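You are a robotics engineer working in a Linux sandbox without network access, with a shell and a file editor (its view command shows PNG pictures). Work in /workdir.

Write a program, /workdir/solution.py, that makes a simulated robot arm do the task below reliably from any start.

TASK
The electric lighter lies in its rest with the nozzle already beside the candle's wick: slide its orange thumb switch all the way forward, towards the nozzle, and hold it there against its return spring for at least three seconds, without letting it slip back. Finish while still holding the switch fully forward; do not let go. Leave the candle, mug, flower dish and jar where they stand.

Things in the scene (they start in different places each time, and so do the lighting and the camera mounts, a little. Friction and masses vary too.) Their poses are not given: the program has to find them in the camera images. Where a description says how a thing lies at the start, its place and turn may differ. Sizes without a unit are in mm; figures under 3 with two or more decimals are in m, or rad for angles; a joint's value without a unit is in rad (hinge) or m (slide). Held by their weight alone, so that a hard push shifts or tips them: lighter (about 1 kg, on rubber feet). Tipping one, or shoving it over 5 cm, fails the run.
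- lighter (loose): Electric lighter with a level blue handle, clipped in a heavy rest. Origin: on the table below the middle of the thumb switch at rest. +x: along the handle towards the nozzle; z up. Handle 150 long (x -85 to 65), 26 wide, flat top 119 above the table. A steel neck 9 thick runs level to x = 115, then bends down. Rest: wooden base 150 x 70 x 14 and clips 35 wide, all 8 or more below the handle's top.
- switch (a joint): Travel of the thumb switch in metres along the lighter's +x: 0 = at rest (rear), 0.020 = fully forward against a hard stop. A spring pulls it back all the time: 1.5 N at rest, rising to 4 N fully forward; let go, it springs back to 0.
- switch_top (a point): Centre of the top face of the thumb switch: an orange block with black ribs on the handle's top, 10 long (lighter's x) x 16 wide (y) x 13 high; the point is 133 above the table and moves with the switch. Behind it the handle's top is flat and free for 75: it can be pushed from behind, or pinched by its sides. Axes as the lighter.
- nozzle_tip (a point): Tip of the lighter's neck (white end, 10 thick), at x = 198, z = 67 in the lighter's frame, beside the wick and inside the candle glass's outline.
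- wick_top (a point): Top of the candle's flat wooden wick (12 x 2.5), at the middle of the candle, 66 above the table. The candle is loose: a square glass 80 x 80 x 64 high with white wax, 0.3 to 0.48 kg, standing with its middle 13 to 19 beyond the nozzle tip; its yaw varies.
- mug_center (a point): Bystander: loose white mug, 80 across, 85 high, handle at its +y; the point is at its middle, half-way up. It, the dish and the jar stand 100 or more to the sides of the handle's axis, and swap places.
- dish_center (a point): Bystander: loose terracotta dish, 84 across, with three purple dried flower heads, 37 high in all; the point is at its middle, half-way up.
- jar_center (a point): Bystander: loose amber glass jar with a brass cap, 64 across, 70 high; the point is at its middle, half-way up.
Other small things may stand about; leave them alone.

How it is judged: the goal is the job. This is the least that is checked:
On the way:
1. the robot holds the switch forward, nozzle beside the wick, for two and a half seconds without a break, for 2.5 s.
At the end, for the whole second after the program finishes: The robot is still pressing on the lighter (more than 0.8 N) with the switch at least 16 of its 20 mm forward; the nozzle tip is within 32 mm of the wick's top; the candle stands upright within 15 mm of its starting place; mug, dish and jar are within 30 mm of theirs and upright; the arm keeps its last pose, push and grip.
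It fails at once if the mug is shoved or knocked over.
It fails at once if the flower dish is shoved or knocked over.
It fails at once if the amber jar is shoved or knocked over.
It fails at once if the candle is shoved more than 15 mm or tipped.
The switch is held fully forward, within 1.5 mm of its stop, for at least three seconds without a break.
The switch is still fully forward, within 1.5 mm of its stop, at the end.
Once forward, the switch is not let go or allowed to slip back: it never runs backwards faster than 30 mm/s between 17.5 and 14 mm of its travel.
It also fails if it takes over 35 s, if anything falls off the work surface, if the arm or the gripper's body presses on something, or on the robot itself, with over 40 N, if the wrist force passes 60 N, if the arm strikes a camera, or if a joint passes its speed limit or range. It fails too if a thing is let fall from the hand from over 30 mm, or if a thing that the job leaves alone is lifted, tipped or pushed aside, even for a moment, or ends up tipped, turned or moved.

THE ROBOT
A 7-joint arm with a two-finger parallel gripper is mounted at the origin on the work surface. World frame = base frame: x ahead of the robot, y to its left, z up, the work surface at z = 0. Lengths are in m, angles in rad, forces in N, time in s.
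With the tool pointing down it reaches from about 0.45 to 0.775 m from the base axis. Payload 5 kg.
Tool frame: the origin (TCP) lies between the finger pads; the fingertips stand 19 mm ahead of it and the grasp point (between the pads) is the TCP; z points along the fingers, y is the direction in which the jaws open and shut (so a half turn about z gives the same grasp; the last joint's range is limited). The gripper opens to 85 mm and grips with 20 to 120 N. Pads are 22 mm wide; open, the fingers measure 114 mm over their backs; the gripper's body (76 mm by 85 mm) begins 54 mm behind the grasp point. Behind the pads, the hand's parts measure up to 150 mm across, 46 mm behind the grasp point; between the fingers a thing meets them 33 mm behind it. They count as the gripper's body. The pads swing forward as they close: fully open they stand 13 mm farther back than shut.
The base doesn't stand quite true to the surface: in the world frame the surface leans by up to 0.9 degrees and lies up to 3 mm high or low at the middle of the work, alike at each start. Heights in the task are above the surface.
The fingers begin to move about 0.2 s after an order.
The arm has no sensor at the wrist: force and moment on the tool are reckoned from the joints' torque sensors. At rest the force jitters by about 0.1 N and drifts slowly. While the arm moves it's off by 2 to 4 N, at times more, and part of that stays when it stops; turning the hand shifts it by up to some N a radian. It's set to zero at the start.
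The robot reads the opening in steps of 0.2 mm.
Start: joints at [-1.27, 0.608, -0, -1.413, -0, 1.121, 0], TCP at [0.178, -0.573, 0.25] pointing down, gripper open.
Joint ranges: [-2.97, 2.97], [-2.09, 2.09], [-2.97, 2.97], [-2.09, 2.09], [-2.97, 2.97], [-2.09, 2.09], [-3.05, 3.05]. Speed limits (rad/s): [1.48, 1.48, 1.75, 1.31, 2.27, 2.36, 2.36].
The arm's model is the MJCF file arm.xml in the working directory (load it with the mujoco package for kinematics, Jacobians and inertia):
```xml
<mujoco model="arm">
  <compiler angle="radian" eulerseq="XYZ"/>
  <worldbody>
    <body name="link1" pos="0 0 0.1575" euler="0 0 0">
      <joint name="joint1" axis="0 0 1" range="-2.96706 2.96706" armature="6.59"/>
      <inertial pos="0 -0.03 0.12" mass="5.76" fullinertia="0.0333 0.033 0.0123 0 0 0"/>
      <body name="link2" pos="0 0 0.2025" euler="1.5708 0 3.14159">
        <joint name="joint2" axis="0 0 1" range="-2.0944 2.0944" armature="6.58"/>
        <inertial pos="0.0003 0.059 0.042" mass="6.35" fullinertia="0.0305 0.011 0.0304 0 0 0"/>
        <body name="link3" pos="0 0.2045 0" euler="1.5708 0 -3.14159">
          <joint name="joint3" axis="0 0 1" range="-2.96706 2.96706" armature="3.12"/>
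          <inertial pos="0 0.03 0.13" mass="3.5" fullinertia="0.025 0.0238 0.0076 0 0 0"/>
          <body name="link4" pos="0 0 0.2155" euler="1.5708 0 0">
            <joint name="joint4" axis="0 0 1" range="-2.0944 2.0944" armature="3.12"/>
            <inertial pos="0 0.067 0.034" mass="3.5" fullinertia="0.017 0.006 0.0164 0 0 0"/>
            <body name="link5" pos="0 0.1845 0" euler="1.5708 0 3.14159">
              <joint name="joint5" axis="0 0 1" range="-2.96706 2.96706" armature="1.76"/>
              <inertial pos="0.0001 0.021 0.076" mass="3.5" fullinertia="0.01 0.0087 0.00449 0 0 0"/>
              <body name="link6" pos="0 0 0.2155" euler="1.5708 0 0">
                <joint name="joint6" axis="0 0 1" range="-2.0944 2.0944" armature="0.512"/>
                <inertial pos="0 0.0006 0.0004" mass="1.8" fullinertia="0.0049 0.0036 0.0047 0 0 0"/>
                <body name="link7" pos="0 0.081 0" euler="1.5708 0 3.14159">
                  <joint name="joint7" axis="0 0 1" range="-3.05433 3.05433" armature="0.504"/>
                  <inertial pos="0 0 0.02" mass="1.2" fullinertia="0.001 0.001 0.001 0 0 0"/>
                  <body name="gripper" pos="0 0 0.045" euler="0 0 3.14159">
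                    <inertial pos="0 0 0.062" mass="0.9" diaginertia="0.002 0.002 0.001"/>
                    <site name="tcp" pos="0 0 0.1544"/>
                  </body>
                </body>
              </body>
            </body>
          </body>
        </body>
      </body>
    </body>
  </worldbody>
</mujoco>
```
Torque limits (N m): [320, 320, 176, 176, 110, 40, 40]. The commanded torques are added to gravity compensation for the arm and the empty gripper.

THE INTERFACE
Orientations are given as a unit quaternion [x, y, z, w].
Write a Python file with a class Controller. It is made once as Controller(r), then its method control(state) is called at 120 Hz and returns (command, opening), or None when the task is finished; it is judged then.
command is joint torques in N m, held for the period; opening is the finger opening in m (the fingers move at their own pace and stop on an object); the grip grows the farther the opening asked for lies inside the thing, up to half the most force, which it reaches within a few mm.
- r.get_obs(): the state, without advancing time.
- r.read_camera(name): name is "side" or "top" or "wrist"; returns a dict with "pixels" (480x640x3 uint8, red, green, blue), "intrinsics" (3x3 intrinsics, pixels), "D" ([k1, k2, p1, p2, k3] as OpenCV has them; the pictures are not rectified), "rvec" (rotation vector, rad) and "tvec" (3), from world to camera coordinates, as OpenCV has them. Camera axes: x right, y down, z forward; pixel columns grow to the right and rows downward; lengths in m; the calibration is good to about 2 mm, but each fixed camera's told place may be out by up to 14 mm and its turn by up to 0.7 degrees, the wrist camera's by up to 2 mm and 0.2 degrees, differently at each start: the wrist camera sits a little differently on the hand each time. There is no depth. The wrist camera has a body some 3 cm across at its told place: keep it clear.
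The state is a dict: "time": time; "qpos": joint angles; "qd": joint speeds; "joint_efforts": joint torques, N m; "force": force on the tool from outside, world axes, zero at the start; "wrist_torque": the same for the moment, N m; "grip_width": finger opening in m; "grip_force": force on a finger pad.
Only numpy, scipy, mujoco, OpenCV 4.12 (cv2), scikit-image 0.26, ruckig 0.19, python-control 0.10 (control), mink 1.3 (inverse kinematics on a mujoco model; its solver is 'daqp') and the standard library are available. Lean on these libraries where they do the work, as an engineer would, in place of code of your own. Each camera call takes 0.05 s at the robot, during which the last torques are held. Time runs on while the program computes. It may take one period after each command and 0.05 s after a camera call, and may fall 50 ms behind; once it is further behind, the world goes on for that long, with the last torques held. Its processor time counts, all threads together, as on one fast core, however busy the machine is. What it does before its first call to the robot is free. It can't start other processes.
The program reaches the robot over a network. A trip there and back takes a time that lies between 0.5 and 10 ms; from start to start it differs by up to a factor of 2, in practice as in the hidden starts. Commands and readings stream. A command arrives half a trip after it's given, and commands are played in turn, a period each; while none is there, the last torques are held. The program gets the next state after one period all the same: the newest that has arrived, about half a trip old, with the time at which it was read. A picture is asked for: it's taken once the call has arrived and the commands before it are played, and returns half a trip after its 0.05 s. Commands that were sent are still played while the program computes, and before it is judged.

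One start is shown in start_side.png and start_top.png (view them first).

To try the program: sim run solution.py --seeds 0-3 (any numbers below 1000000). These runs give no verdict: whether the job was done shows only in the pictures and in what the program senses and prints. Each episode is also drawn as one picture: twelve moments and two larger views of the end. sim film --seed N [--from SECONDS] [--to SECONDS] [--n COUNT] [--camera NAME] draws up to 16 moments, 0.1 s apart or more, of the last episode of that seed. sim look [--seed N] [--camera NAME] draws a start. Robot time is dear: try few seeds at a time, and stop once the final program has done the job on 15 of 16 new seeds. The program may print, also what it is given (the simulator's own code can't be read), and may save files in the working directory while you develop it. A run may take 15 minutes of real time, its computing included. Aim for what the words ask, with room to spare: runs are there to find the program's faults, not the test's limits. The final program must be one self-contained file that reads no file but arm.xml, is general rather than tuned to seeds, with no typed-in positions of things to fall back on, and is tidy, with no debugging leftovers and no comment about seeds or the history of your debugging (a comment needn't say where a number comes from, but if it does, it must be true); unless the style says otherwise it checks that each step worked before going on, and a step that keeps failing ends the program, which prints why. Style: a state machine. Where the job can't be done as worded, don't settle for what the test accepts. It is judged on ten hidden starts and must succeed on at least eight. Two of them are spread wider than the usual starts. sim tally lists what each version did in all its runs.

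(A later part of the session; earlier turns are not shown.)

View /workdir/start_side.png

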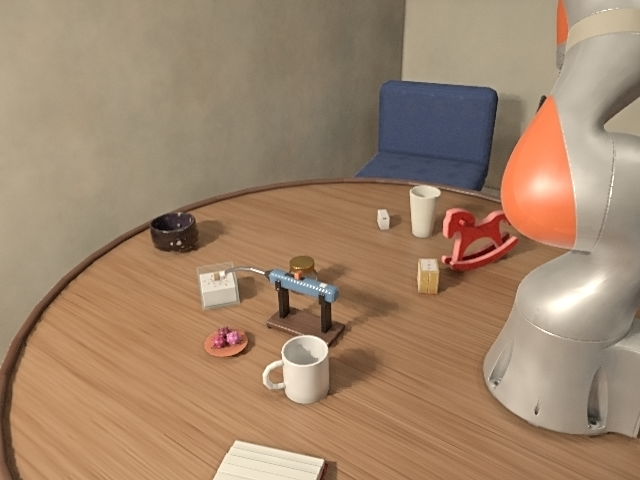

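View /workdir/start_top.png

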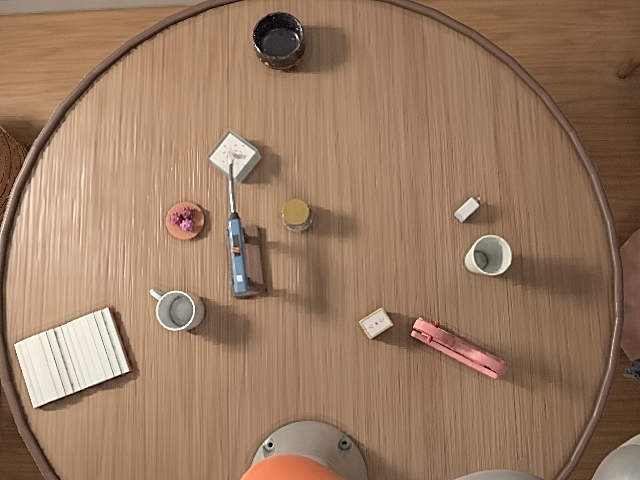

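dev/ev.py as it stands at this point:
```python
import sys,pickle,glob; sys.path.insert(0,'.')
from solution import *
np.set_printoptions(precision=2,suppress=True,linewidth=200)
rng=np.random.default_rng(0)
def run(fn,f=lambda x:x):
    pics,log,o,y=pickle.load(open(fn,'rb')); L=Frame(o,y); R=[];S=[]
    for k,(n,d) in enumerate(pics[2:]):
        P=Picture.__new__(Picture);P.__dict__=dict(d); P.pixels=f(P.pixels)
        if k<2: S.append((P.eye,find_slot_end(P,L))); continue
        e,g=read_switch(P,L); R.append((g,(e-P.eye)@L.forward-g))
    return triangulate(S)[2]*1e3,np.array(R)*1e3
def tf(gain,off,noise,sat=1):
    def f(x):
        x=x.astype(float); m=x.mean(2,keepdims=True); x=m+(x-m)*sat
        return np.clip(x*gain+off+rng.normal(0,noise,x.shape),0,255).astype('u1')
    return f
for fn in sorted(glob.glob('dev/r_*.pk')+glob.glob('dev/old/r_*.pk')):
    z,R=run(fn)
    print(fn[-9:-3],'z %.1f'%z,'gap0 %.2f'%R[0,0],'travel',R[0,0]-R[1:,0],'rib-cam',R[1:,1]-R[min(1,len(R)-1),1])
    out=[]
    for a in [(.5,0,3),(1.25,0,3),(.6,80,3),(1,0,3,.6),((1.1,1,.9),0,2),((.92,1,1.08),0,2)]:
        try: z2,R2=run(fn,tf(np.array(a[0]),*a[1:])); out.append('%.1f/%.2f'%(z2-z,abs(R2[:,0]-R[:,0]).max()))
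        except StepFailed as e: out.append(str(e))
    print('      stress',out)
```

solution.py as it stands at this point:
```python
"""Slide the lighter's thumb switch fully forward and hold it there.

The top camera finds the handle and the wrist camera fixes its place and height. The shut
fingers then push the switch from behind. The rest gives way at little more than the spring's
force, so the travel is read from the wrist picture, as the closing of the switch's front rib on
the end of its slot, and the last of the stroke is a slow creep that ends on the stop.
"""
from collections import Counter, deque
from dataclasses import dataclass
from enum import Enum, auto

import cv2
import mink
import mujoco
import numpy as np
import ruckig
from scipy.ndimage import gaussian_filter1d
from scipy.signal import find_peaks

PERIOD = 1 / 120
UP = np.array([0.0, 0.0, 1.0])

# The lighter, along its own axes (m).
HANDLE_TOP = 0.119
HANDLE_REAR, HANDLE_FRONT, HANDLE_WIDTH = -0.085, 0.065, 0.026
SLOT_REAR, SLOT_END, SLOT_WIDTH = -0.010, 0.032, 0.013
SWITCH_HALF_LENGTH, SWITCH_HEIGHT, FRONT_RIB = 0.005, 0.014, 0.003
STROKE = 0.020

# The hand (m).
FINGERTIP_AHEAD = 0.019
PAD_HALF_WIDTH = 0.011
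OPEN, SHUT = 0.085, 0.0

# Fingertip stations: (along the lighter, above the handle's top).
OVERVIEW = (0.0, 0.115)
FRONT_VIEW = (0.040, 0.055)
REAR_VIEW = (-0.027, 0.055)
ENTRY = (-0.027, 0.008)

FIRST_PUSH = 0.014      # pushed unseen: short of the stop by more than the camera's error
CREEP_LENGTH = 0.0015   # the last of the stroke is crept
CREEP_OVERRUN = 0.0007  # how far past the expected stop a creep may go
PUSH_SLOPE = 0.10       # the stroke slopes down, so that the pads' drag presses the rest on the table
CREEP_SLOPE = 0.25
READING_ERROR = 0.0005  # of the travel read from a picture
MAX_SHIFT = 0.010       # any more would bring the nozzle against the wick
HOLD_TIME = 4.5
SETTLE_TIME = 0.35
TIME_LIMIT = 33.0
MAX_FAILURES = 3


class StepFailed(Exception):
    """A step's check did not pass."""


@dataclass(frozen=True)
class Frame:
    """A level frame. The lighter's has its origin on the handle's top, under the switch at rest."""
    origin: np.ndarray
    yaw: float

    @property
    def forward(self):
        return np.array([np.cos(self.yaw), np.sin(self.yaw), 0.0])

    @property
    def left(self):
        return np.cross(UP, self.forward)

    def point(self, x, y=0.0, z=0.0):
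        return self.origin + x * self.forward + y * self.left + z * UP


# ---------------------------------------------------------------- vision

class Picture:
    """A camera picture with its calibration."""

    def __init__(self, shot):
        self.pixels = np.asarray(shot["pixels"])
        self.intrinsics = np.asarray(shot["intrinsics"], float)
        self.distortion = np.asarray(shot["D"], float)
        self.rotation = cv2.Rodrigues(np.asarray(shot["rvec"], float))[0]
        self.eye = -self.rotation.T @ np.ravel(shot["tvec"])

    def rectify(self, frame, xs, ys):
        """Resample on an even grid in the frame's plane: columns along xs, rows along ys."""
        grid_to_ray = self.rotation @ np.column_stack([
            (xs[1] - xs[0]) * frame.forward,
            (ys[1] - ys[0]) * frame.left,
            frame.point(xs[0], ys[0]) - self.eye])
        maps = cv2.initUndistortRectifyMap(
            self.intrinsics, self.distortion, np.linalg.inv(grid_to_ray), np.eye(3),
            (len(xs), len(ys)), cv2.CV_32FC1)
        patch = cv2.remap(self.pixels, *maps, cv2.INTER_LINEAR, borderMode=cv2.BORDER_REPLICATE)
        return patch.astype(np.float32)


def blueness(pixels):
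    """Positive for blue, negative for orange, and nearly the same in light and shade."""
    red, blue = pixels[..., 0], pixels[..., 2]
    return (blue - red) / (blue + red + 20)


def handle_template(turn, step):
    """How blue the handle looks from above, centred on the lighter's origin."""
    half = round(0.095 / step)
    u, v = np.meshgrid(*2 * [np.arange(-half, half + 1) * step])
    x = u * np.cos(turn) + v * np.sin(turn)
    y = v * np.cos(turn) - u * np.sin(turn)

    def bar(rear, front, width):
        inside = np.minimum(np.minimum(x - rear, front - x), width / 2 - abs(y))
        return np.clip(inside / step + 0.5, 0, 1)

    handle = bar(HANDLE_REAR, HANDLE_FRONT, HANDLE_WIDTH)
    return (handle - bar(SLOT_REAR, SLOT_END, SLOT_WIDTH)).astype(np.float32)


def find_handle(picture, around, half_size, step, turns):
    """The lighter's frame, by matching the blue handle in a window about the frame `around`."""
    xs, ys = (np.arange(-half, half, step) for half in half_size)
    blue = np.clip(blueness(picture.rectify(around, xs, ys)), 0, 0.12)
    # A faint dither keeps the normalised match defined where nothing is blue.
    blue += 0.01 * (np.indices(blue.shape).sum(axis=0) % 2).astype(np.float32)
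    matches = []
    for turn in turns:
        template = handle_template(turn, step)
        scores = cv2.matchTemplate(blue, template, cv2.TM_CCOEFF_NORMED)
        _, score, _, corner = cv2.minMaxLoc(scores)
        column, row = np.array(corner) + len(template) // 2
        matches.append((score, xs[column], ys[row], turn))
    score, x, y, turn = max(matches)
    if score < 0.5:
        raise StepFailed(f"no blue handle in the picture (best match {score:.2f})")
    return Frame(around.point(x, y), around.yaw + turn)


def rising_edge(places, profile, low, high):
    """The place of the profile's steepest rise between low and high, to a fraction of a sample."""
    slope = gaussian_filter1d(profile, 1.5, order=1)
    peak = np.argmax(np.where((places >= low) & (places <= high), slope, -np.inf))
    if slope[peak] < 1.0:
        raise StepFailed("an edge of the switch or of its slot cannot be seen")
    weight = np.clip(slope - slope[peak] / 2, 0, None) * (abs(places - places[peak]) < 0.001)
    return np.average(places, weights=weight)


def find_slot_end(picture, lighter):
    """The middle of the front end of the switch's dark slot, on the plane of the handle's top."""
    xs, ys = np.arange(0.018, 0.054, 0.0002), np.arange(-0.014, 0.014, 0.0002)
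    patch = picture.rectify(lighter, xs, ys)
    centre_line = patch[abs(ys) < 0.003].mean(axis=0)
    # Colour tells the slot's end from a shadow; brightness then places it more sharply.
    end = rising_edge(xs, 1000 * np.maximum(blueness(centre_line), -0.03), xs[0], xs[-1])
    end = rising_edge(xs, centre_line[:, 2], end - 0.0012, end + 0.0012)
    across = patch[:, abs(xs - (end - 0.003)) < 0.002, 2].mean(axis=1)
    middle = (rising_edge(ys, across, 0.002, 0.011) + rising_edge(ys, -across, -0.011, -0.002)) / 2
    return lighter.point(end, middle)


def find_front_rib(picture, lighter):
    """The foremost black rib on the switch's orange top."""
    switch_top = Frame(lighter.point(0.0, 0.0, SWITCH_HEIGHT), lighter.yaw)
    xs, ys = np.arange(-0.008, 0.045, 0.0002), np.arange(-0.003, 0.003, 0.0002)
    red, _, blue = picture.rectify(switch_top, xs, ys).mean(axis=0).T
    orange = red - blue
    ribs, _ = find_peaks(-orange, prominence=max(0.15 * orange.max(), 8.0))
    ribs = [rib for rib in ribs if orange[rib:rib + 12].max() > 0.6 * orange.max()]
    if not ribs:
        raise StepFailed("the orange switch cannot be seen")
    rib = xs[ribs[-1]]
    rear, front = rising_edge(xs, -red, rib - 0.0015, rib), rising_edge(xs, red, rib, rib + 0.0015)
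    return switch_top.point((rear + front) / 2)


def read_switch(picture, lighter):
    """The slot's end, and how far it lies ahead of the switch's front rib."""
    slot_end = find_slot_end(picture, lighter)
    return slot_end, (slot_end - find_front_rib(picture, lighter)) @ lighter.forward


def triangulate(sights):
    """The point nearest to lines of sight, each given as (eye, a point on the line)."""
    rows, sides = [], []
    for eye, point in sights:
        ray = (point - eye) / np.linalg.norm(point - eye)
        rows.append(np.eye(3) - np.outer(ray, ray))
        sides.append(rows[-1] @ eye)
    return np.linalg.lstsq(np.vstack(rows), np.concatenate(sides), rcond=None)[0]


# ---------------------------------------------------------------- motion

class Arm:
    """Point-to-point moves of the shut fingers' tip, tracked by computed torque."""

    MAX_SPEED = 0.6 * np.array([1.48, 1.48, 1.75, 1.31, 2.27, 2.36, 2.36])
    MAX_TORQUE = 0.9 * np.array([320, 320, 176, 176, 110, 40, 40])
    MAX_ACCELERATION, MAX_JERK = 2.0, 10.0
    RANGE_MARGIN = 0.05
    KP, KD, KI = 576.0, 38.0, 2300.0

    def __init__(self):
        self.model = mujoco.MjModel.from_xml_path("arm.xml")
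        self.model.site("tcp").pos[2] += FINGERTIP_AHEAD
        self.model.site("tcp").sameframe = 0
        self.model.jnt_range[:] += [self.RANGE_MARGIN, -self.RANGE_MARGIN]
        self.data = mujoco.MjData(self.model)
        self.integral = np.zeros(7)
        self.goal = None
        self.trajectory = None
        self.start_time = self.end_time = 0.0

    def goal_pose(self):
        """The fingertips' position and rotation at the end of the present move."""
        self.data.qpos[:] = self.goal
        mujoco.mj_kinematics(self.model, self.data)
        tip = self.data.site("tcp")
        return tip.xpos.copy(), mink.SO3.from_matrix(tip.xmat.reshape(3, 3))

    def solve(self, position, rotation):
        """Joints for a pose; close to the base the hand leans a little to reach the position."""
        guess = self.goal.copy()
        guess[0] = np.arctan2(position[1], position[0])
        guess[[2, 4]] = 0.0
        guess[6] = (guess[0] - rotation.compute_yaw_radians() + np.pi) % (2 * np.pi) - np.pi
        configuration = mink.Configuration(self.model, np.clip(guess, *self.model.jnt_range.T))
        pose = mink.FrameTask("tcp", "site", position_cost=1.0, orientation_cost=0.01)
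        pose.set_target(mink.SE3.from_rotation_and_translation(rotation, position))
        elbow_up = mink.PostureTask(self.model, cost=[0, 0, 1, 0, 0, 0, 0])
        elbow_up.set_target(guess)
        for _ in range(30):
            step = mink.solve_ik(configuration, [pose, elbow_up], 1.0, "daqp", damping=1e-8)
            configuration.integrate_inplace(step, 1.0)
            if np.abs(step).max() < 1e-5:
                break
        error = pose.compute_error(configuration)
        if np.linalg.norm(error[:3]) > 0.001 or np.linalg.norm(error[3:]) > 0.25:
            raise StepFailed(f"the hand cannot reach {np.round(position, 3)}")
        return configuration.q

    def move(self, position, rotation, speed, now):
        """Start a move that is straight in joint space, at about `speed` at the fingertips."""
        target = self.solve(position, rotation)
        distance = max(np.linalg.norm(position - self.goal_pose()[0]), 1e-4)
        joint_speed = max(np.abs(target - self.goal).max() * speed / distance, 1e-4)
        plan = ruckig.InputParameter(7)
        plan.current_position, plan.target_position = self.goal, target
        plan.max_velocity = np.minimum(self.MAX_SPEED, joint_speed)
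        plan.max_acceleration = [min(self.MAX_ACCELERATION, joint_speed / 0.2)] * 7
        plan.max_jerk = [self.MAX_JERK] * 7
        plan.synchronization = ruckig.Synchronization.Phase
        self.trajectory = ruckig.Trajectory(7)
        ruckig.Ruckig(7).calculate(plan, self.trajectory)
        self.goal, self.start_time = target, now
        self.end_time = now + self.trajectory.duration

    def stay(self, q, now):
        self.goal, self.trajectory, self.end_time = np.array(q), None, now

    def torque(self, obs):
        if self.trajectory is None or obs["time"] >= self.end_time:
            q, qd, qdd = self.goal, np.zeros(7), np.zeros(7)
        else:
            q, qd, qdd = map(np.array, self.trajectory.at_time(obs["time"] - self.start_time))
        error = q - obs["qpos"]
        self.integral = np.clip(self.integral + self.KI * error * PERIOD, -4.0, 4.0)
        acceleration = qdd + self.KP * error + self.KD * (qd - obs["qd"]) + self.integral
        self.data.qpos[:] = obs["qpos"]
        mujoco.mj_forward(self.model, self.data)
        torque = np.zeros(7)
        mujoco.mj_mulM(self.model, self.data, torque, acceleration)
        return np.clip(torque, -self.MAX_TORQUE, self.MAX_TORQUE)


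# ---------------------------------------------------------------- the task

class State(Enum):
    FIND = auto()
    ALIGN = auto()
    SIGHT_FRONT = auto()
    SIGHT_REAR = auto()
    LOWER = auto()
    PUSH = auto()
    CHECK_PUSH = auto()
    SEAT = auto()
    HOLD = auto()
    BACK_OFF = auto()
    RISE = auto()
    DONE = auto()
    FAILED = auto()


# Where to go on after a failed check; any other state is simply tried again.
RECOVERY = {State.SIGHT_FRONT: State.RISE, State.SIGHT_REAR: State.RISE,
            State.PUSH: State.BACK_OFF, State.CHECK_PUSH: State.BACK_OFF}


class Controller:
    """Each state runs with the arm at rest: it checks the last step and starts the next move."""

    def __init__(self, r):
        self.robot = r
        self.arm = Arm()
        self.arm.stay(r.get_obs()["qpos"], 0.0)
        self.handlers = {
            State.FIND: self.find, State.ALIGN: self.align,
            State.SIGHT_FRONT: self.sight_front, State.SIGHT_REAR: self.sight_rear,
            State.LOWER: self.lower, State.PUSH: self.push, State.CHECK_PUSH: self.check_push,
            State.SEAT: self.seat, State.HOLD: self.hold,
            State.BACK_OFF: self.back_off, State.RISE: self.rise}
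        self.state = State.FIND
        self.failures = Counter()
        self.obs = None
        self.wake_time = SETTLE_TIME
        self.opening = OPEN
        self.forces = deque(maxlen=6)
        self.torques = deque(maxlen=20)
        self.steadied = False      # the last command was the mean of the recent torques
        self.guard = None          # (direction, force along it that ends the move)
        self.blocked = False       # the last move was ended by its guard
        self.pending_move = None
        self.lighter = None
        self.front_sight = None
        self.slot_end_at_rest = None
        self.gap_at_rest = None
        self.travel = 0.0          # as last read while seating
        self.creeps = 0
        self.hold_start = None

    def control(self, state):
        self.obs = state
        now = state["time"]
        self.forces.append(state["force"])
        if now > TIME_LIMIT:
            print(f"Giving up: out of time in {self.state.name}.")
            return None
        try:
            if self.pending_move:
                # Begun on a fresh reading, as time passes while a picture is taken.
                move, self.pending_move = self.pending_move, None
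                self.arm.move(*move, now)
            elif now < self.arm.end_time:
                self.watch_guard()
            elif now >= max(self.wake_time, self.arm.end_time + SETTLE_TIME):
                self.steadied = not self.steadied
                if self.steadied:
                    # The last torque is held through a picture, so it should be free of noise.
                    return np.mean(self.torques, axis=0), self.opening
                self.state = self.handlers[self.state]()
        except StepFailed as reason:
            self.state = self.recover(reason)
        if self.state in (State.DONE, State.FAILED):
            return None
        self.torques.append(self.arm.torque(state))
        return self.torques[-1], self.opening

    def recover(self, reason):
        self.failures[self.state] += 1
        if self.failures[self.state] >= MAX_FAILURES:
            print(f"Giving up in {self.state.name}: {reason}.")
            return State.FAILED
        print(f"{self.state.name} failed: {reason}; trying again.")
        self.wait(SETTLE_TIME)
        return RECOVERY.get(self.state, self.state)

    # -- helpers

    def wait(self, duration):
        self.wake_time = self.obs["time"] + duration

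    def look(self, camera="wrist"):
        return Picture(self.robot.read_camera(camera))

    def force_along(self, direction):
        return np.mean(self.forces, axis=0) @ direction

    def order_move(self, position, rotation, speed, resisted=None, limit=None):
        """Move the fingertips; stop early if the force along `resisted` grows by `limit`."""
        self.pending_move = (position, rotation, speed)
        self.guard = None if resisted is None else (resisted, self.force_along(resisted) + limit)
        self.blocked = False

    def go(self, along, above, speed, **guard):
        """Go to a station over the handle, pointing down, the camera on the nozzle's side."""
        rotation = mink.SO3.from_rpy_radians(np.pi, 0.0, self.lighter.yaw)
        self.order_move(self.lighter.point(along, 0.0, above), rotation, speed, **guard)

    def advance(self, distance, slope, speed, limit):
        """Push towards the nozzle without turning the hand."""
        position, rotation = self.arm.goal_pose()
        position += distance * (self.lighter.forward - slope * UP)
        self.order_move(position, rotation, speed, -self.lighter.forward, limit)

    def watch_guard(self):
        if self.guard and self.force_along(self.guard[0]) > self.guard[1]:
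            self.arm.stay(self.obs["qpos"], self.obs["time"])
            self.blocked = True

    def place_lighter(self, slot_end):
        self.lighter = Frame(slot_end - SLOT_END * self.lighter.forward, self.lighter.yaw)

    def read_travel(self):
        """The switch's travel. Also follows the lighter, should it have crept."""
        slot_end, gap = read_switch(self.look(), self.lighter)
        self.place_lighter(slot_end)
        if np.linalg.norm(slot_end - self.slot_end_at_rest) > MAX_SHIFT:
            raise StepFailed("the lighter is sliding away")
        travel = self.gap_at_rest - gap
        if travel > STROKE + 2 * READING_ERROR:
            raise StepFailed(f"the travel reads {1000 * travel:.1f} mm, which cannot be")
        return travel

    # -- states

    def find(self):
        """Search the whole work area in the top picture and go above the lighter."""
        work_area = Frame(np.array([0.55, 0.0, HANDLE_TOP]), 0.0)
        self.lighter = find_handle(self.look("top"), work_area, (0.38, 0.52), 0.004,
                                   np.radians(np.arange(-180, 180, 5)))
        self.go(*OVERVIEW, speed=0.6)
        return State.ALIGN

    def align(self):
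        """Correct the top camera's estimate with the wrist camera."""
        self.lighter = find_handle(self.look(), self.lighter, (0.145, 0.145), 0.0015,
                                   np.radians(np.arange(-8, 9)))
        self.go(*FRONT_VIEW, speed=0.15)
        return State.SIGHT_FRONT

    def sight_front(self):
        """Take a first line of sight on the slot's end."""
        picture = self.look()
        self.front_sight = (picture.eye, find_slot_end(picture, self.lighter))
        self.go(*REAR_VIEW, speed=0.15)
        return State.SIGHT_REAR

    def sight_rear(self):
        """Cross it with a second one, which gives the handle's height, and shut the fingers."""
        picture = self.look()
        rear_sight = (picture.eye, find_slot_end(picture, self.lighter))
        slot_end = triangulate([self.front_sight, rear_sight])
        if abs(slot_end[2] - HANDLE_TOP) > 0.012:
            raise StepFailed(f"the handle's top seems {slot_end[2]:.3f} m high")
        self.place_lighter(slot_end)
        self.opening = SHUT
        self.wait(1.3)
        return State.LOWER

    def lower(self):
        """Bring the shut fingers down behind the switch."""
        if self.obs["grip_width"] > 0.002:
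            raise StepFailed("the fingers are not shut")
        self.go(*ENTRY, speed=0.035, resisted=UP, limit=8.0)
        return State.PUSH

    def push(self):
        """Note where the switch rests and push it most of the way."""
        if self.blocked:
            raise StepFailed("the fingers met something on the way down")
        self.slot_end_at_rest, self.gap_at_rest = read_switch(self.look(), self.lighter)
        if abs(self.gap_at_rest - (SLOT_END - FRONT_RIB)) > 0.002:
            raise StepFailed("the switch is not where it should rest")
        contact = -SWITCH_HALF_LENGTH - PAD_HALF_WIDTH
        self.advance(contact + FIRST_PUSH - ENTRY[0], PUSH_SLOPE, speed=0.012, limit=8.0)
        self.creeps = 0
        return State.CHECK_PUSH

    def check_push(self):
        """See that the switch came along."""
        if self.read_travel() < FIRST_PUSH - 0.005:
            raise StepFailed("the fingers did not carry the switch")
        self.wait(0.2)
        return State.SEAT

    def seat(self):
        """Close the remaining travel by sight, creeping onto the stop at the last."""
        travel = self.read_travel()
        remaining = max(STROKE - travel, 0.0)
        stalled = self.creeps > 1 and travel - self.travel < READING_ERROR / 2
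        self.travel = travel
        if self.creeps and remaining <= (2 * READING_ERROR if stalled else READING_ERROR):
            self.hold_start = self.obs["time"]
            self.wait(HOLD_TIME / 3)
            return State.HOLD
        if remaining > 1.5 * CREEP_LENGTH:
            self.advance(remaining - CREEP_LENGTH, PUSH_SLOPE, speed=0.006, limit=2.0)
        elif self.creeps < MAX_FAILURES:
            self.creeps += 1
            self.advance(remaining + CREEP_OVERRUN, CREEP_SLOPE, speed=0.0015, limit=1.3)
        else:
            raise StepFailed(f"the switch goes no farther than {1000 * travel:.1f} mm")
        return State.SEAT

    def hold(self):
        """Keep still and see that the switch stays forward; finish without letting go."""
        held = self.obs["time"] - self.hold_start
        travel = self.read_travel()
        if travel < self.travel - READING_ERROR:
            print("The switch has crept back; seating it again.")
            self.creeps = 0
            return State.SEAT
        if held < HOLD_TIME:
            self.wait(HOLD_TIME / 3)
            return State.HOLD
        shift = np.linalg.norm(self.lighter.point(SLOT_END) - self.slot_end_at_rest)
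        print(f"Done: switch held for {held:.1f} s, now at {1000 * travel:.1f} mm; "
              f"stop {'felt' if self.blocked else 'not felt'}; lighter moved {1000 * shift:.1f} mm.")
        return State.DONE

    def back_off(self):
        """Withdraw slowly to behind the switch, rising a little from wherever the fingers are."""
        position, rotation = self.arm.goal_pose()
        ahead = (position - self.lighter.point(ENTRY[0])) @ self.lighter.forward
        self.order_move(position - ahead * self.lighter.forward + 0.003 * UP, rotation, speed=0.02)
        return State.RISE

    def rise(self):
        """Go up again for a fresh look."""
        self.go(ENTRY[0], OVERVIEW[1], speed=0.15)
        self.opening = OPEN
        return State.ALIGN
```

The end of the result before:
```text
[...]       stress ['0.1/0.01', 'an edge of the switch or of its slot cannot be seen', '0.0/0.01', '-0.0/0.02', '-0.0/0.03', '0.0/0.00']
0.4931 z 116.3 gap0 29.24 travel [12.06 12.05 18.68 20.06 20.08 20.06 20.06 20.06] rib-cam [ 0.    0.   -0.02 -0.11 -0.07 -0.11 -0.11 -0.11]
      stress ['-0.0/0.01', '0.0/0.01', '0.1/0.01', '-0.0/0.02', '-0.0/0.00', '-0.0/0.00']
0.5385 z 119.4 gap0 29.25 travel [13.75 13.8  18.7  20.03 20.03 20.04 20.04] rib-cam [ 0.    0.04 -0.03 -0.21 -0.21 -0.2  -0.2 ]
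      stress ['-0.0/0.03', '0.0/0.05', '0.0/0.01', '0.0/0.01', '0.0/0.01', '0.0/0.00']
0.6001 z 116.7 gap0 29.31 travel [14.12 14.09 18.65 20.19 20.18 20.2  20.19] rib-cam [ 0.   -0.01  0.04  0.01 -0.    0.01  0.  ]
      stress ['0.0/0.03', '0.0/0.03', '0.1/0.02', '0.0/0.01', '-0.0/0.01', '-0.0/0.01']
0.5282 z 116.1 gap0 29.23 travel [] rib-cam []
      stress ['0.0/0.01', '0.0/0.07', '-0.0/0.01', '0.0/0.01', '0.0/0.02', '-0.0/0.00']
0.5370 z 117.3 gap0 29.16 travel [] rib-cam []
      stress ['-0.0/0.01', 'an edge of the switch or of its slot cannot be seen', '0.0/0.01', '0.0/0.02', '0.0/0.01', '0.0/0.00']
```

```bash
cd /workdir; python - <<'E'
s=open('solution.py').read()
a=s.index("    ribs, _ = find_peaks"); b=s.index("    if not ribs:")
s=s[:a]+'''    dips, _ = find_peaks(-orange, prominence=max(0.15 * orange.max(), 8.0))
    # A rib is a dip in colour with a brighter, fully orange strip just ahead of it.
    ribs = [dip for dip in dips if orange[dip:dip + 12].max() > 0.5 * orange.max()
            and red[dip] < 0.85 * red[dip:dip + 12].max()]
'''+s[b:]
s=s.replace("READING_ERROR = 0.0005 ","READING_ERROR = 0.0005 ")
open('solution.py','w').write(s)
E
python dev/ev.py | cut -c1-110; sed -n 1,8p solution.py; python -m pyflakes solution.py 2>&1 | head -3; sim run solution.py --seeds 106-108 | grep -v drawn
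```

```text
0.4297 z 117.6 gap0 29.04 travel [11.26 11.28 18.56 19.85 19.85 19.87 19.88 19.87] rib-cam [ 0.   -0.   -0.   
      stress ['-0.0/0.02', 'the orange switch cannot be seen', '0.1/0.01', '0.0/0.00', '0.0/0.02', '-0.0/0.00'
0.4300 z 117.6 gap0 29.06 travel [14.13 14.12 18.61 19.77 19.76 19.77 19.77] rib-cam [ 0.    0.03 -0.01 -0.14 
      stress ['0.0/0.02', '0.0/3.04', '-0.1/0.01', '-0.0/0.01', '0.0/0.02', '0.0/0.01']
0.4444 z 116.8 gap0 29.06 travel [13.41 13.41 18.57 19.94 19.91 19.93 19.95] rib-cam [ 0.    0.01 -0.06 -0.15 
      stress ['0.0/0.01', '-0.0/0.01', '-0.0/0.01', '-0.0/0.01', '0.0/0.01', '-0.0/0.00']
0.4467 z 117.1 gap0 29.21 travel [13.22 13.23 18.68 19.99 20.   20.02 20.01] rib-cam [ 0.    0.01 -0.07 -0.17 
      stress ['-0.0/0.02', '-0.0/0.04', '-0.1/0.01', '-0.1/0.01', '-0.0/0.01', '-0.0/0.00']
0.4486 z 117.0 gap0 29.19 travel [13.18 13.23 20.04 20.17 20.41  7.12  7.06  7.06  7.07] rib-cam [ 0.    0.01 
      stress ['0.1/0.02', '-0.1/0.03', '-0.0/0.02', '0.0/0.01', '-0.0/0.01', '-0.0/0.00']
0.4834 z 116.2 gap0 29.25 travel [14.89 14.86 18.73 19.99 20.03 20.04 20.05] rib-cam [ 0.   -0.02 -0.04 -0.16 
      stress ['0.1/0.01', '-0.0/0.04', '0.0/0.01', '-0.0/0.01', '-0.0/0.03', '0.0/0.01']
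0.4914 z 115.9 gap0 29.33 travel [13.42 13.43 18.67 19.88 19.89 19.88 19.88] rib-cam [ 0.   -0.   -0.05 -0.08 
      stress ['-0.1/0.01', '-0.0/3.05', '0.1/0.01', '-0.0/0.02', '0.0/0.02', '-0.0/0.00']
0.4915 z 115.9 gap0 29.30 travel [13.42 13.41 18.74 19.84 19.85 19.86 19.86] rib-cam [ 0.    0.   -0.06 -0.11 
      stress ['0.1/0.03', 'the orange switch cannot be seen', '0.0/0.03', '-0.1/0.03', '0.0/0.03', '0.0/0.00']
0.4931 z 116.3 gap0 29.24 travel [12.06 12.05 18.68 20.06 20.08 20.06 20.06 20.06] rib-cam [ 0.    0.   -0.02 
      stress ['-0.0/0.01', '0.0/0.01', '-0.1/0.01', '0.0/0.01', '0.0/0.00', '0.0/0.00']
0.5385 z 119.4 gap0 29.25 travel [13.75 13.8  18.7  20.03 20.03 20.04 20.04] rib-cam [ 0.    0.04 -0.03 -0.21 
      stress ['-0.1/0.02', '0.0/0.06', '-0.1/0.02', '0.0/0.01', '0.0/0.01', '-0.0/0.00']
0.6001 z 116.7 gap0 29.31 travel [14.12 14.09 18.65 20.19 20.18 20.2  20.19] rib-cam [ 0.   -0.01  0.04  0.01 
      stress ['0.0/0.02', '-0.0/0.03', '-0.1/0.02', '-0.0/0.01', '0.0/0.01', '0.0/0.01']
0.5282 z 116.1 gap0 29.23 travel [] rib-cam []
      stress ['-0.1/0.00', '0.1/0.07', '0.0/0.01', '-0.0/0.00', '-0.0/0.02', '-0.0/0.00']
0.5370 z 117.3 gap0 29.16 travel [] rib-cam []
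      stress ['-0.1/0.01', '0.0/0.07', '0.0/0.01', '0.0/0.01', '0.0/0.01', '-0.0/0.00']
"""Slide the lighter's thumb switch fully forward and hold it there.

The top camera finds the handle and the wrist camera fixes its place and height. The shut
fingers then push the switch from behind. The rest gives way at little more than the spring's
force, so the travel is read from the wrist picture, as the closing of the switch's front rib on
the end of its slot, and the last of the stroke is a slow creep that ends on the stop.
"""
from collections import Counter, deque
seed 106: ran (20.39 s)
  peaks (forces smoothed over 0.04 s; joint_speed as a share of its limit): {'wrist_N': 7.04, 'joint_speed': 0.6}
  printed:
    Done: switch held for 4.5 s, now at 20.0 mm; stop felt; lighter moved 0.1 mm.
seed 107: ran (20.77 s)
  peaks (forces smoothed over 0.04 s; joint_speed as a share of its limit): {'wrist_N': 7.67, 'joint_speed': 0.6}
  printed:
    Done: switch held for 4.5 s, now at 19.9 mm; stop felt; lighter moved 0.1 mm.
seed 108: ran (21.13 s)
  peaks (forces smoothed over 0.04 s; joint_speed as a share of its limit): {'wrist_N': 7.06, 'joint_speed': 0.6}
  printed:
    Done: switch held for 4.5 s, now at 19.9 mm; stop felt; lighter moved 0.1 mm.
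3 run
```

```bash
cd /workdir; python - <<'E'
s=open('solution.py').read()
def rep(a,b):
    global s
    assert s.count(a)==1,a
    s=s.replace(a,b)
rep("red, _, blue = picture.rectify(switch_top","red, green, blue = picture.rectify(switch_top")
rep("and red[dip] < 0.85 * red[dip:dip + 12].max()]","and green[dip] < 0.85 * green[dip:dip + 12].max()]")
rep("""    rear, front = rising_edge(xs, -red, rib - 0.0015, rib), rising_edge(xs, red, rib, rib + 0.0015)
""","""    rear = rising_edge(xs, -green, rib - 0.0015, rib)
    front = rising_edge(xs, green, rib, rib + 0.0015)
""")
open('solution.py','w').write(s)
E
python dev/ev.py | cut -c1-110
```

```text
0.4297 z 117.6 gap0 29.04 travel [11.26 11.29 18.56 19.86 19.86 19.87 19.88 19.87] rib-cam [ 0.    0.   -0.01 
      stress ['-0.0/0.02', 'the orange switch cannot be seen', '0.1/0.01', '0.0/0.01', '0.0/0.00', '-0.0/0.01'
0.4300 z 117.6 gap0 29.06 travel [14.13 14.12 18.61 19.77 19.76 19.77 19.78] rib-cam [ 0.    0.02 -0.01 -0.14 
      stress ['0.0/0.02', '0.0/2.99', '-0.1/0.02', '-0.0/0.01', '0.0/0.00', '0.0/0.01']
0.4444 z 116.8 gap0 29.05 travel [13.44 13.46 18.55 19.92 19.9  19.92 19.94] rib-cam [ 0.    0.02 -0.11 -0.2  
      stress ['0.0/0.03', '-0.0/0.02', '-0.0/0.03', '-0.0/0.02', '0.0/0.01', '-0.0/0.01']
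0.4467 z 117.1 gap0 29.21 travel [13.23 13.23 18.69 20.   20.01 20.02 20.02] rib-cam [ 0.    0.   -0.07 -0.17 
      stress ['-0.0/0.02', '-0.0/0.01', '-0.1/0.01', '-0.1/0.01', '-0.0/0.00', '-0.0/0.00']
0.4486 z 117.0 gap0 29.20 travel [13.18 13.24 20.05 20.18 20.41  7.12  7.07  7.07  7.08] rib-cam [ 0.    0.01 
      stress ['0.1/0.02', '-0.1/0.00', '-0.0/0.01', '0.0/0.01', '-0.0/0.00', '-0.0/0.00']
0.4834 z 116.2 gap0 29.25 travel [14.89 14.85 18.73 19.97 20.01 20.03 20.04] rib-cam [ 0.   -0.02 -0.04 -0.17 
      stress ['0.1/0.01', '-0.0/0.01', '0.0/0.01', '-0.0/0.01', '-0.0/0.01', '0.0/0.00']
0.4914 z 115.9 gap0 29.33 travel [13.42 13.43 18.67 19.88 19.89 19.88 19.88] rib-cam [ 0.    0.   -0.05 -0.08 
      stress ['-0.1/0.01', '-0.0/3.04', '0.1/0.01', '-0.0/0.02', '0.0/0.01', '-0.0/0.00']
0.4915 z 115.9 gap0 29.32 travel [13.43 13.42 18.75 19.86 19.86 19.87 19.87] rib-cam [ 0.    0.   -0.06 -0.11 
      stress ['0.1/0.02', 'the orange switch cannot be seen', '0.0/0.04', '-0.1/0.04', '0.0/0.01', '0.0/0.00']
0.4931 z 116.3 gap0 29.25 travel [12.07 12.06 18.69 20.07 20.1  20.07 20.07 20.07] rib-cam [ 0.    0.   -0.02 
      stress ['-0.0/0.01', '0.0/0.01', '-0.1/0.02', '0.0/0.01', '0.0/0.00', '0.0/0.00']
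0.5385 z 119.4 gap0 29.24 travel [13.76 13.82 18.71 20.04 20.05 20.06 20.06] rib-cam [ 0.    0.05 -0.03 -0.21 
      stress ['-0.1/0.03', '0.0/0.01', '-0.1/0.02', '0.0/0.01', '0.0/0.01', '-0.0/0.01']
0.6001 z 116.7 gap0 29.28 travel [14.1  14.07 18.63 20.18 20.16 20.2  20.2 ] rib-cam [ 0.   -0.    0.04  0.02 
      stress ['0.0/0.03', '-0.0/0.02', '-0.1/3.02', '-0.0/0.02', '0.0/0.01', '0.0/0.01']
0.5282 z 116.1 gap0 29.23 travel [] rib-cam []
      stress ['-0.1/0.00', '0.1/0.04', '0.0/0.00', '-0.0/0.01', '-0.0/0.00', '-0.0/0.00']
0.5370 z 117.3 gap0 29.16 travel [] rib-cam []
      stress ['-0.1/0.00', '0.0/0.05', '0.0/0.01', '0.0/0.01', '0.0/0.00', '-0.0/0.00']
```

```bash
cd /workdir; python - <<'E'
s=open('solution.py').read()
a=s.index("    dips, _ = find_peaks"); b=s.index("    if not ribs:")
s=s[:a]+'''    # A rib is darker than the strips 1.4 mm to either side of it, and has orange just ahead.
    beside = np.minimum(np.interp(xs - 0.0014, xs, green), np.interp(xs + 0.0014, xs, green))
    dips, _ = find_peaks((beside - green) / (beside + 10), height=0.12, distance=10)
    ribs = [x for x in xs[dips]
            if orange[abs(xs - x - 0.0025) < 0.0012].max(initial=0) > 0.4 * orange.max()]
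'''+s[b:]
s=s.replace("rib = xs[ribs[-1]]","rib = ribs[-1]")
open('solution.py','w').write(s)
E
python dev/ev.py | cut -c1-110
python - <<'E'
import sys,pickle,glob; sys.path.insert(0,'.')
from solution import *
A=[];B=[]
for fn in sorted(glob.glob('dev/r_*.pk')+glob.glob('dev/old/r_*.pk')):
    pics,log,o,y=pickle.load(open(fn,'rb')); L=Frame(o,y)
    for n,d in pics[4:]:
        P=Picture.__new__(Picture);P.__dict__=d
        xr=(find_front_rib(P,L)-o)@L.forward
        xs, ys = np.arange(-0.008, 0.045, 0.0002), np.arange(-0.003, 0.003, 0.0002)
        r,g,b=P.rectify(Frame(o+.014*UP,y),xs,ys).mean(0).T; O=r-b
        be=np.minimum(np.interp(xs-.0014,xs,g),np.interp(xs+.0014,xs,g)); D=(be-g)/(be+10)
        for k in find_peaks(D,height=.02,distance=10)[0]:
            v=(D[k],O[abs(xs-xs[k]-.0025)<.0012].max(initial=0)/O.max())
            if abs(xs[k]-xr)<.001:A.append(v)
            elif xs[k]>xr:B.append(v)
A=np.array(A);B=np.array(B);print('true min',A.min(0),'false: max orange',B[:,1].max(),B[B[:,1]>.25])
E
```

```text
0.4297 z 117.6 gap0 29.04 travel [11.26 11.29 18.56 19.86 19.86 19.87 19.88 19.87] rib-cam [ 0.    0.   -0.01 
      stress ['-0.0/0.02', '-0.0/0.02', '-0.0/0.01', '0.0/0.01', '0.0/0.00', '-0.0/0.00']
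0.4300 z 117.6 gap0 29.06 travel [14.13 14.12 18.61 19.77 19.76 19.77 19.78] rib-cam [ 0.    0.02 -0.01 -0.14 
      stress ['0.0/0.01', '0.0/0.01', '-0.0/0.01', '-0.0/0.01', '-0.0/0.00', '-0.0/0.01']
0.4444 z 116.8 gap0 29.05 travel [13.44 13.46 18.55 19.92 19.9  19.92 19.94] rib-cam [ 0.    0.02 -0.11 -0.2  
      stress ['0.0/0.02', '0.0/0.02', '-0.0/0.01', '-0.0/0.02', '-0.0/0.01', '0.0/0.01']
0.4467 z 117.1 gap0 29.21 travel [13.23 13.23 18.69 20.   20.01 20.02 20.02] rib-cam [ 0.    0.   -0.07 -0.17 
      stress ['-0.0/0.01', '-0.1/0.00', '-0.0/0.02', '-0.0/0.01', '0.0/0.01', '-0.0/0.01']
0.4486 z 117.0 gap0 29.20 travel [13.18 13.24 20.05 20.18 20.41  7.12  7.07  7.07  7.08] rib-cam [ 0.    0.01 
      stress ['0.0/0.01', '-0.0/0.00', '0.0/0.01', '0.0/0.01', '0.0/0.01', '-0.1/0.00']
0.4834 z 116.2 gap0 29.25 travel [14.89 14.85 18.73 19.97 20.01 20.03 20.04] rib-cam [ 0.   -0.02 -0.04 -0.17 
      stress ['-0.0/0.02', '-0.0/0.01', '0.0/0.01', '-0.0/0.01', '-0.0/0.00', '-0.0/0.00']
0.4914 z 115.9 gap0 29.33 travel [13.42 13.43 18.67 19.88 19.89 19.88 19.88] rib-cam [ 0.    0.   -0.05 -0.08 
      stress ['-0.1/0.02', '0.0/0.01', '-0.0/0.01', '-0.0/0.01', '-0.0/0.01', '-0.0/0.00']
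0.4915 z 115.9 gap0 29.32 travel [13.43 13.42 18.75 19.86 19.86 19.87 19.87] rib-cam [ 0.    0.   -0.06 -0.11 
      stress ['0.1/0.01', '0.0/0.01', '-0.1/0.02', '0.0/0.02', '0.0/0.00', '0.0/0.00']
0.4931 z 116.3 gap0 29.25 travel [12.07 12.06 18.69 20.07 20.1  20.07 20.07 20.07] rib-cam [ 0.    0.   -0.02 
      stress ['-0.0/0.02', '-0.0/0.00', '-0.1/0.02', '-0.0/0.01', '-0.0/0.00', '-0.0/0.01']
0.5385 z 119.4 gap0 29.24 travel [13.76 13.82 18.71 20.04 20.05 20.06 20.06] rib-cam [ 0.    0.05 -0.03 -0.21 
      stress ['0.0/0.03', '0.0/0.01', '0.0/0.02', '0.0/0.02', '0.0/0.01', '0.0/0.01']
0.6001 z 116.7 gap0 29.28 travel [14.1  14.07 18.63 20.18 20.16 20.2  20.2 ] rib-cam [ 0.   -0.    0.04  0.02 
      stress ['-0.1/0.04', '-0.0/0.01', '0.1/0.03', '0.0/0.02', '-0.0/0.01', '-0.0/0.01']
0.5282 z 116.1 gap0 29.23 travel [] rib-cam []
      stress ['0.0/0.03', '0.0/0.04', '-0.0/0.00', '-0.0/0.00', '-0.0/0.00', '0.0/0.00']
0.5370 z 117.3 gap0 29.16 travel [] rib-cam []
      stress ['-0.0/0.01', '-0.0/0.05', '0.0/0.02', '0.0/0.01', '0.0/0.00', '0.0/0.00']
true min [0.30288182 0.80689204] false: max orange 0.18447604775428772 []
```

```bash
cd /workdir; sim run solution.py --seeds 200-207 | grep -v -e drawn -e printed
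```

```text
seed 200: ran (20.75 s)
  peaks (forces smoothed over 0.04 s; joint_speed as a share of its limit): {'wrist_N': 8.02, 'joint_speed': 0.6}
    Done: switch held for 4.5 s, now at 19.9 mm; stop felt; lighter moved 0.1 mm.
seed 201: ran (20.86 s)
  peaks (forces smoothed over 0.04 s; joint_speed as a share of its limit): {'wrist_N': 7.66, 'joint_speed': 0.6}
    Done: switch held for 4.5 s, now at 19.9 mm; stop felt; lighter moved 0.2 mm.
seed 202: ran (20.84 s)
  peaks (forces smoothed over 0.04 s; joint_speed as a share of its limit): {'wrist_N': 7.82, 'joint_speed': 0.6}
    Done: switch held for 4.5 s, now at 19.9 mm; stop felt; lighter moved 0.1 mm.
seed 203: ran (20.86 s)
  peaks (forces smoothed over 0.04 s; joint_speed as a share of its limit): {'wrist_N': 7.07, 'joint_speed': 0.6}
    Done: switch held for 4.5 s, now at 20.2 mm; stop felt; lighter moved 0.2 mm.
seed 204: ran (20.89 s)
  peaks (forces smoothed over 0.04 s; joint_speed as a share of its limit): {'wrist_N': 7.47, 'joint_speed': 0.6}
    Done: switch held for 4.5 s, now at 20.1 mm; stop felt; lighter moved 0.1 mm.
seed 205: ran (20.28 s)
  peaks (forces smoothed over 0.04 s; joint_speed as a share of its limit): {'wrist_N': 7.39, 'joint_speed': 0.6}
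    Done: switch held for 4.5 s, now at 20.0 mm; stop felt; lighter moved 0.1 mm.
seed 206: ran (20.57 s)
  peaks (forces smoothed over 0.04 s; joint_speed as a share of its limit): {'wrist_N': 7.62, 'joint_speed': 0.6}
    Done: switch held for 4.5 s, now at 20.0 mm; stop felt; lighter moved 0.0 mm.
seed 207: ran (20.59 s)
  peaks (forces smoothed over 0.04 s; joint_speed as a share of its limit): {'wrist_N': 7.39, 'joint_speed': 0.6}
    Done: switch held for 4.5 s, now at 19.9 mm; stop felt; lighter moved 0.0 mm.
8 run
```

```bash
cd /workdir; sim run solution.py --seeds 208-215 | grep -v -e drawn -e printed; python - <<'E'
import cv2,glob,numpy as np
F=sorted(glob.glob('pics/film_*_2[01][0-9].png'),key=lambda f:f[-7:]); print(len(F))
T=[]
for f in F:
    i=cv2.imread(f); T.append(np.hstack([cv2.resize(i[860:1010,220:320],None,fx=2,fy=2),cv2.resize(i[520:660,960:1100],(280,300))]))
cv2.imwrite('m.png',np.vstack([np.hstack(T[k:k+4]) for k in range(0,16,4)]))
E
sim tally | tail -3; sed -n '/^def find_slot_end/,/^def triangulate/p' solution.py
```

View /workdir/m.png

```text
seed 208: ran (20.63 s)
  peaks (forces smoothed over 0.04 s; joint_speed as a share of its limit): {'wrist_N': 7.88, 'joint_speed': 0.6}
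    Done: switch held for 4.5 s, now at 20.0 mm; stop felt; lighter moved 0.0 mm.
seed 209: ran (20.88 s)
  peaks (forces smoothed over 0.04 s; joint_speed as a share of its limit): {'wrist_N': 7.01, 'joint_speed': 0.6}
    Done: switch held for 4.5 s, now at 20.1 mm; stop felt; lighter moved 0.1 mm.
seed 210: ran (21.29 s)
  peaks (forces smoothed over 0.04 s; joint_speed as a share of its limit): {'wrist_N': 8.13, 'joint_speed': 0.6}
    Done: switch held for 4.5 s, now at 20.1 mm; stop felt; lighter moved 0.1 mm.
seed 211: ran (20.78 s)
  peaks (forces smoothed over 0.04 s; joint_speed as a share of its limit): {'wrist_N': 8.3, 'joint_speed': 0.6}
    Done: switch held for 4.5 s, now at 20.0 mm; stop felt; lighter moved 0.1 mm.
seed 212: ran (20.76 s)
  peaks (forces smoothed over 0.04 s; joint_speed as a share of its limit): {'wrist_N': 7.26, 'joint_speed': 0.6}
    Done: switch held for 4.5 s, now at 19.8 mm; stop felt; lighter moved 0.3 mm.
seed 213: ran (20.9 s)
  peaks (forces smoothed over 0.04 s; joint_speed as a share of its limit): {'wrist_N': 7.62, 'joint_speed': 0.6}
    Done: switch held for 4.5 s, now at 19.9 mm; stop felt; lighter moved 0.2 mm.
seed 214: ran (20.82 s)
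  peaks (forces smoothed over 0.04 s; joint_speed as a share of its limit): {'wrist_N': 8.45, 'joint_speed': 0.6}
    Done: switch held for 4.5 s, now at 19.9 mm; stop felt; lighter moved 0.1 mm.
seed 215: ran (20.4 s)
  peaks (forces smoothed over 0.04 s; joint_speed as a share of its limit): {'wrist_N': 7.57, 'joint_speed': 0.6}
    Done: switch held for 4.5 s, now at 19.8 mm; stop felt; lighter moved 0.2 mm.
8 run
16
version 10, dev/w.py: 2 runs, on seeds 106,108; peak wrist force 3 N, highest fall 0 mm, largest shift of a thing to be left alone 0 mm
version 11, solution.py: 3 runs, on seeds 106-108; peak wrist force 8 N, highest fall 0 mm, largest shift of a thing to be left alone 0 mm
version 12, solution.py as it stands: 16 runs, on seeds 200-215; peak wrist force 8 N, highest fall 0 mm, largest shift of a thing to be left alone 0 mm
def find_slot_end(picture, lighter):
    """The middle of the front end of the switch's dark slot, on the plane of the handle's top."""
    xs, ys = np.arange(0.018, 0.054, 0.0002), np.arange(-0.014, 0.014, 0.0002)
    patch = picture.rectify(lighter, xs, ys)
    centre_line = patch[abs(ys) < 0.003].mean(axis=0)
    # Colour tells the slot's end from a shadow; brightness then places it more sharply.
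    end = rising_edge(xs, 1000 * np.maximum(blueness(centre_line), -0.03), xs[0], xs[-1])
    end = rising_edge(xs, centre_line[:, 2], end - 0.0012, end + 0.0012)
    across = patch[:, abs(xs - (end - 0.003)) < 0.002, 2].mean(axis=1)
    middle = (rising_edge(ys, across, 0.002, 0.011) + rising_edge(ys, -across, -0.011, -0.002)) / 2
    return lighter.point(end, middle)


def find_front_rib(picture, lighter):
    """The foremost black rib on the switch's orange top."""
    switch_top = Frame(lighter.point(0.0, 0.0, SWITCH_HEIGHT), lighter.yaw)
    xs, ys = np.arange(-0.008, 0.045, 0.0002), np.arange(-0.003, 0.003, 0.0002)
    red, green, blue = picture.rectify(switch_top, xs, ys).mean(axis=0).T
    orange = red - blue
    # A rib is darker than the strips 1.4 mm to either side of it, and has orange just ahead.
    beside = np.minimum(np.interp(xs - 0.0014, xs, green), np.interp(xs + 0.0014, xs, green))
    dips, _ = find_peaks((beside - green) / (beside + 10), height=0.12, distance=10)
    ribs = [x for x in xs[dips]
            if orange[abs(xs - x - 0.0025) < 0.0012].max(initial=0) > 0.4 * orange.max()]
    if not ribs:
        raise StepFailed("the orange switch cannot be seen")
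    rib = ribs[-1]
    rear = rising_edge(xs, -green, rib - 0.0015, rib)
    front = rising_edge(xs, green, rib, rib + 0.0015)
    return switch_top.point((rear + front) / 2)


def read_switch(picture, lighter):
    """The slot's end, and how far it lies ahead of the switch's front rib."""
    slot_end = find_slot_end(picture, lighter)
    return slot_end, (slot_end - find_front_rib(picture, lighter)) @ lighter.forward


def triangulate(sights):
```

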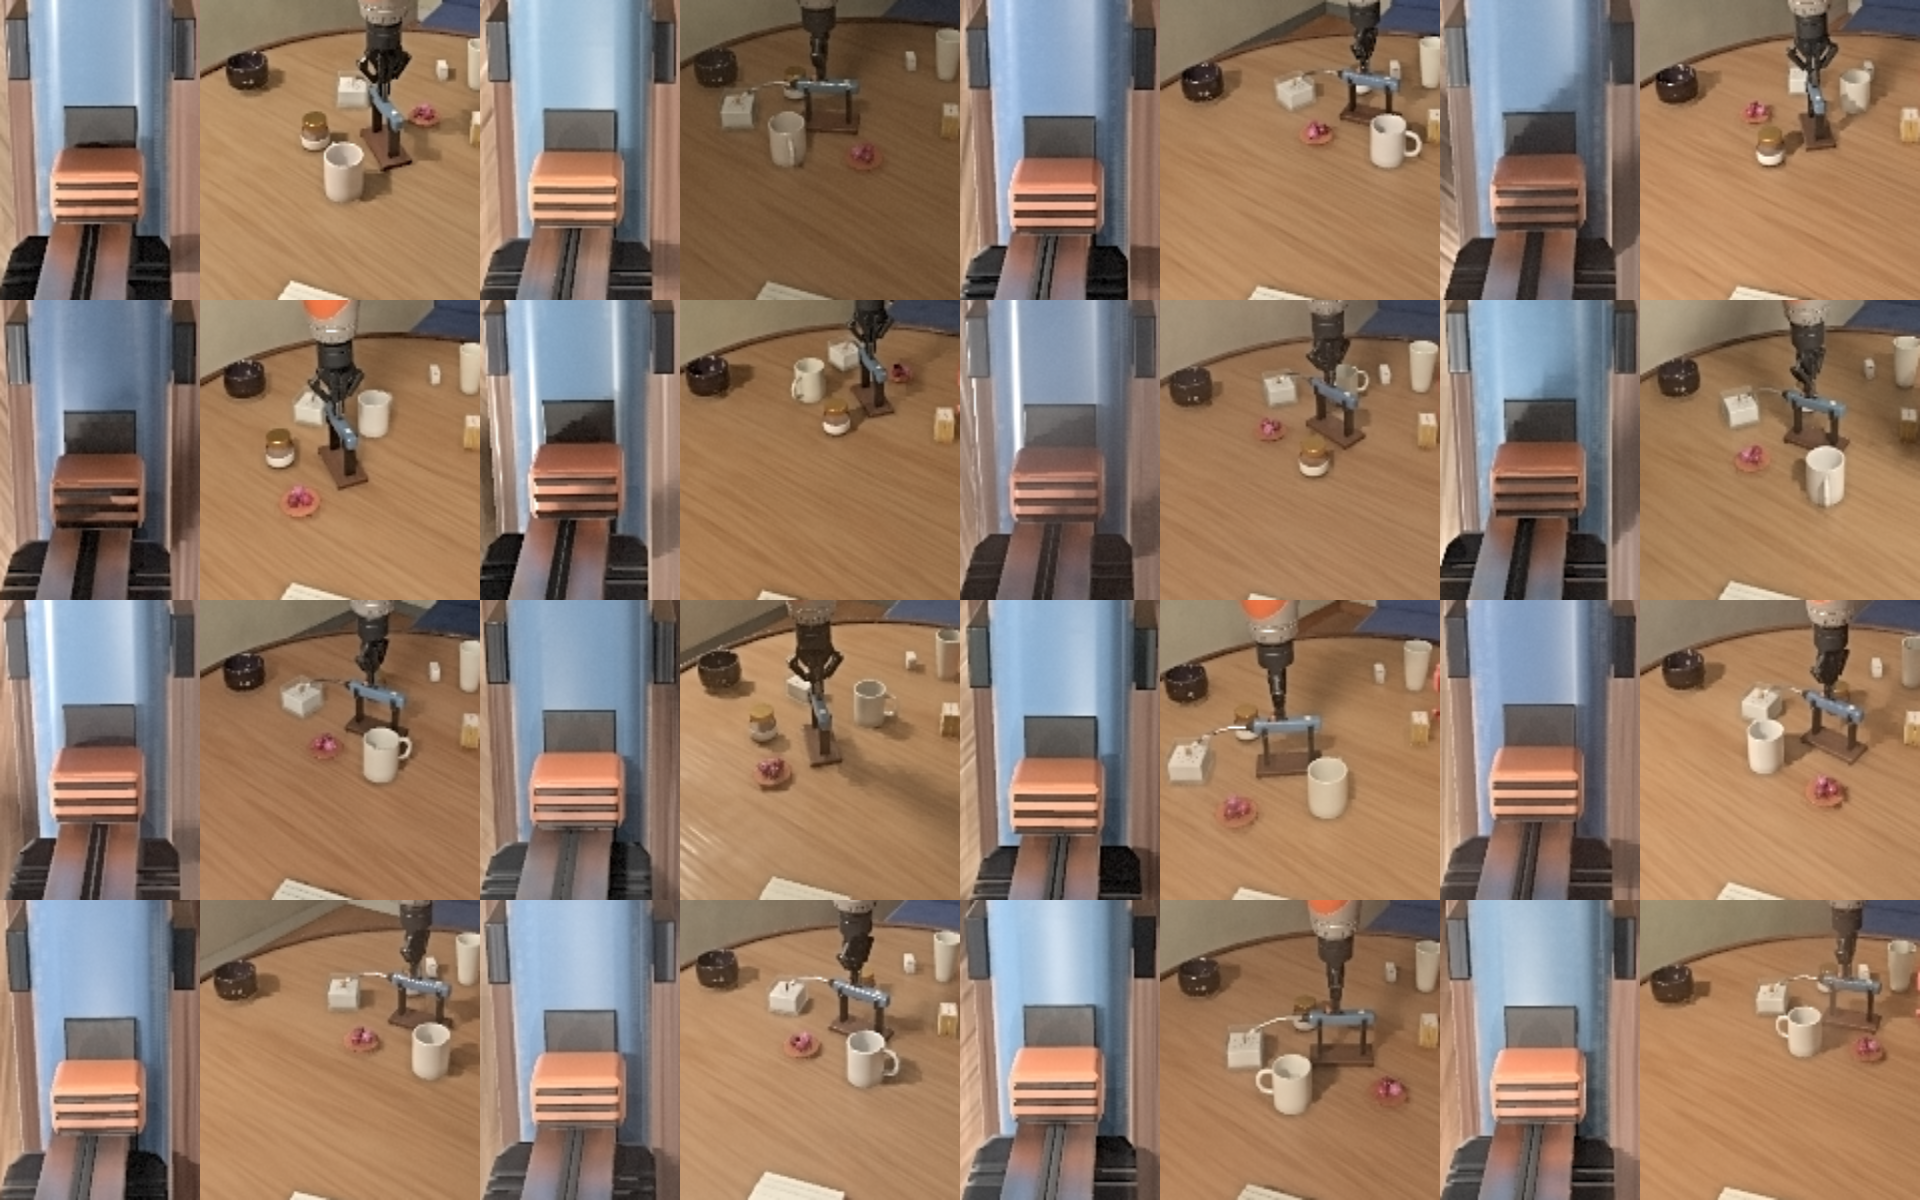

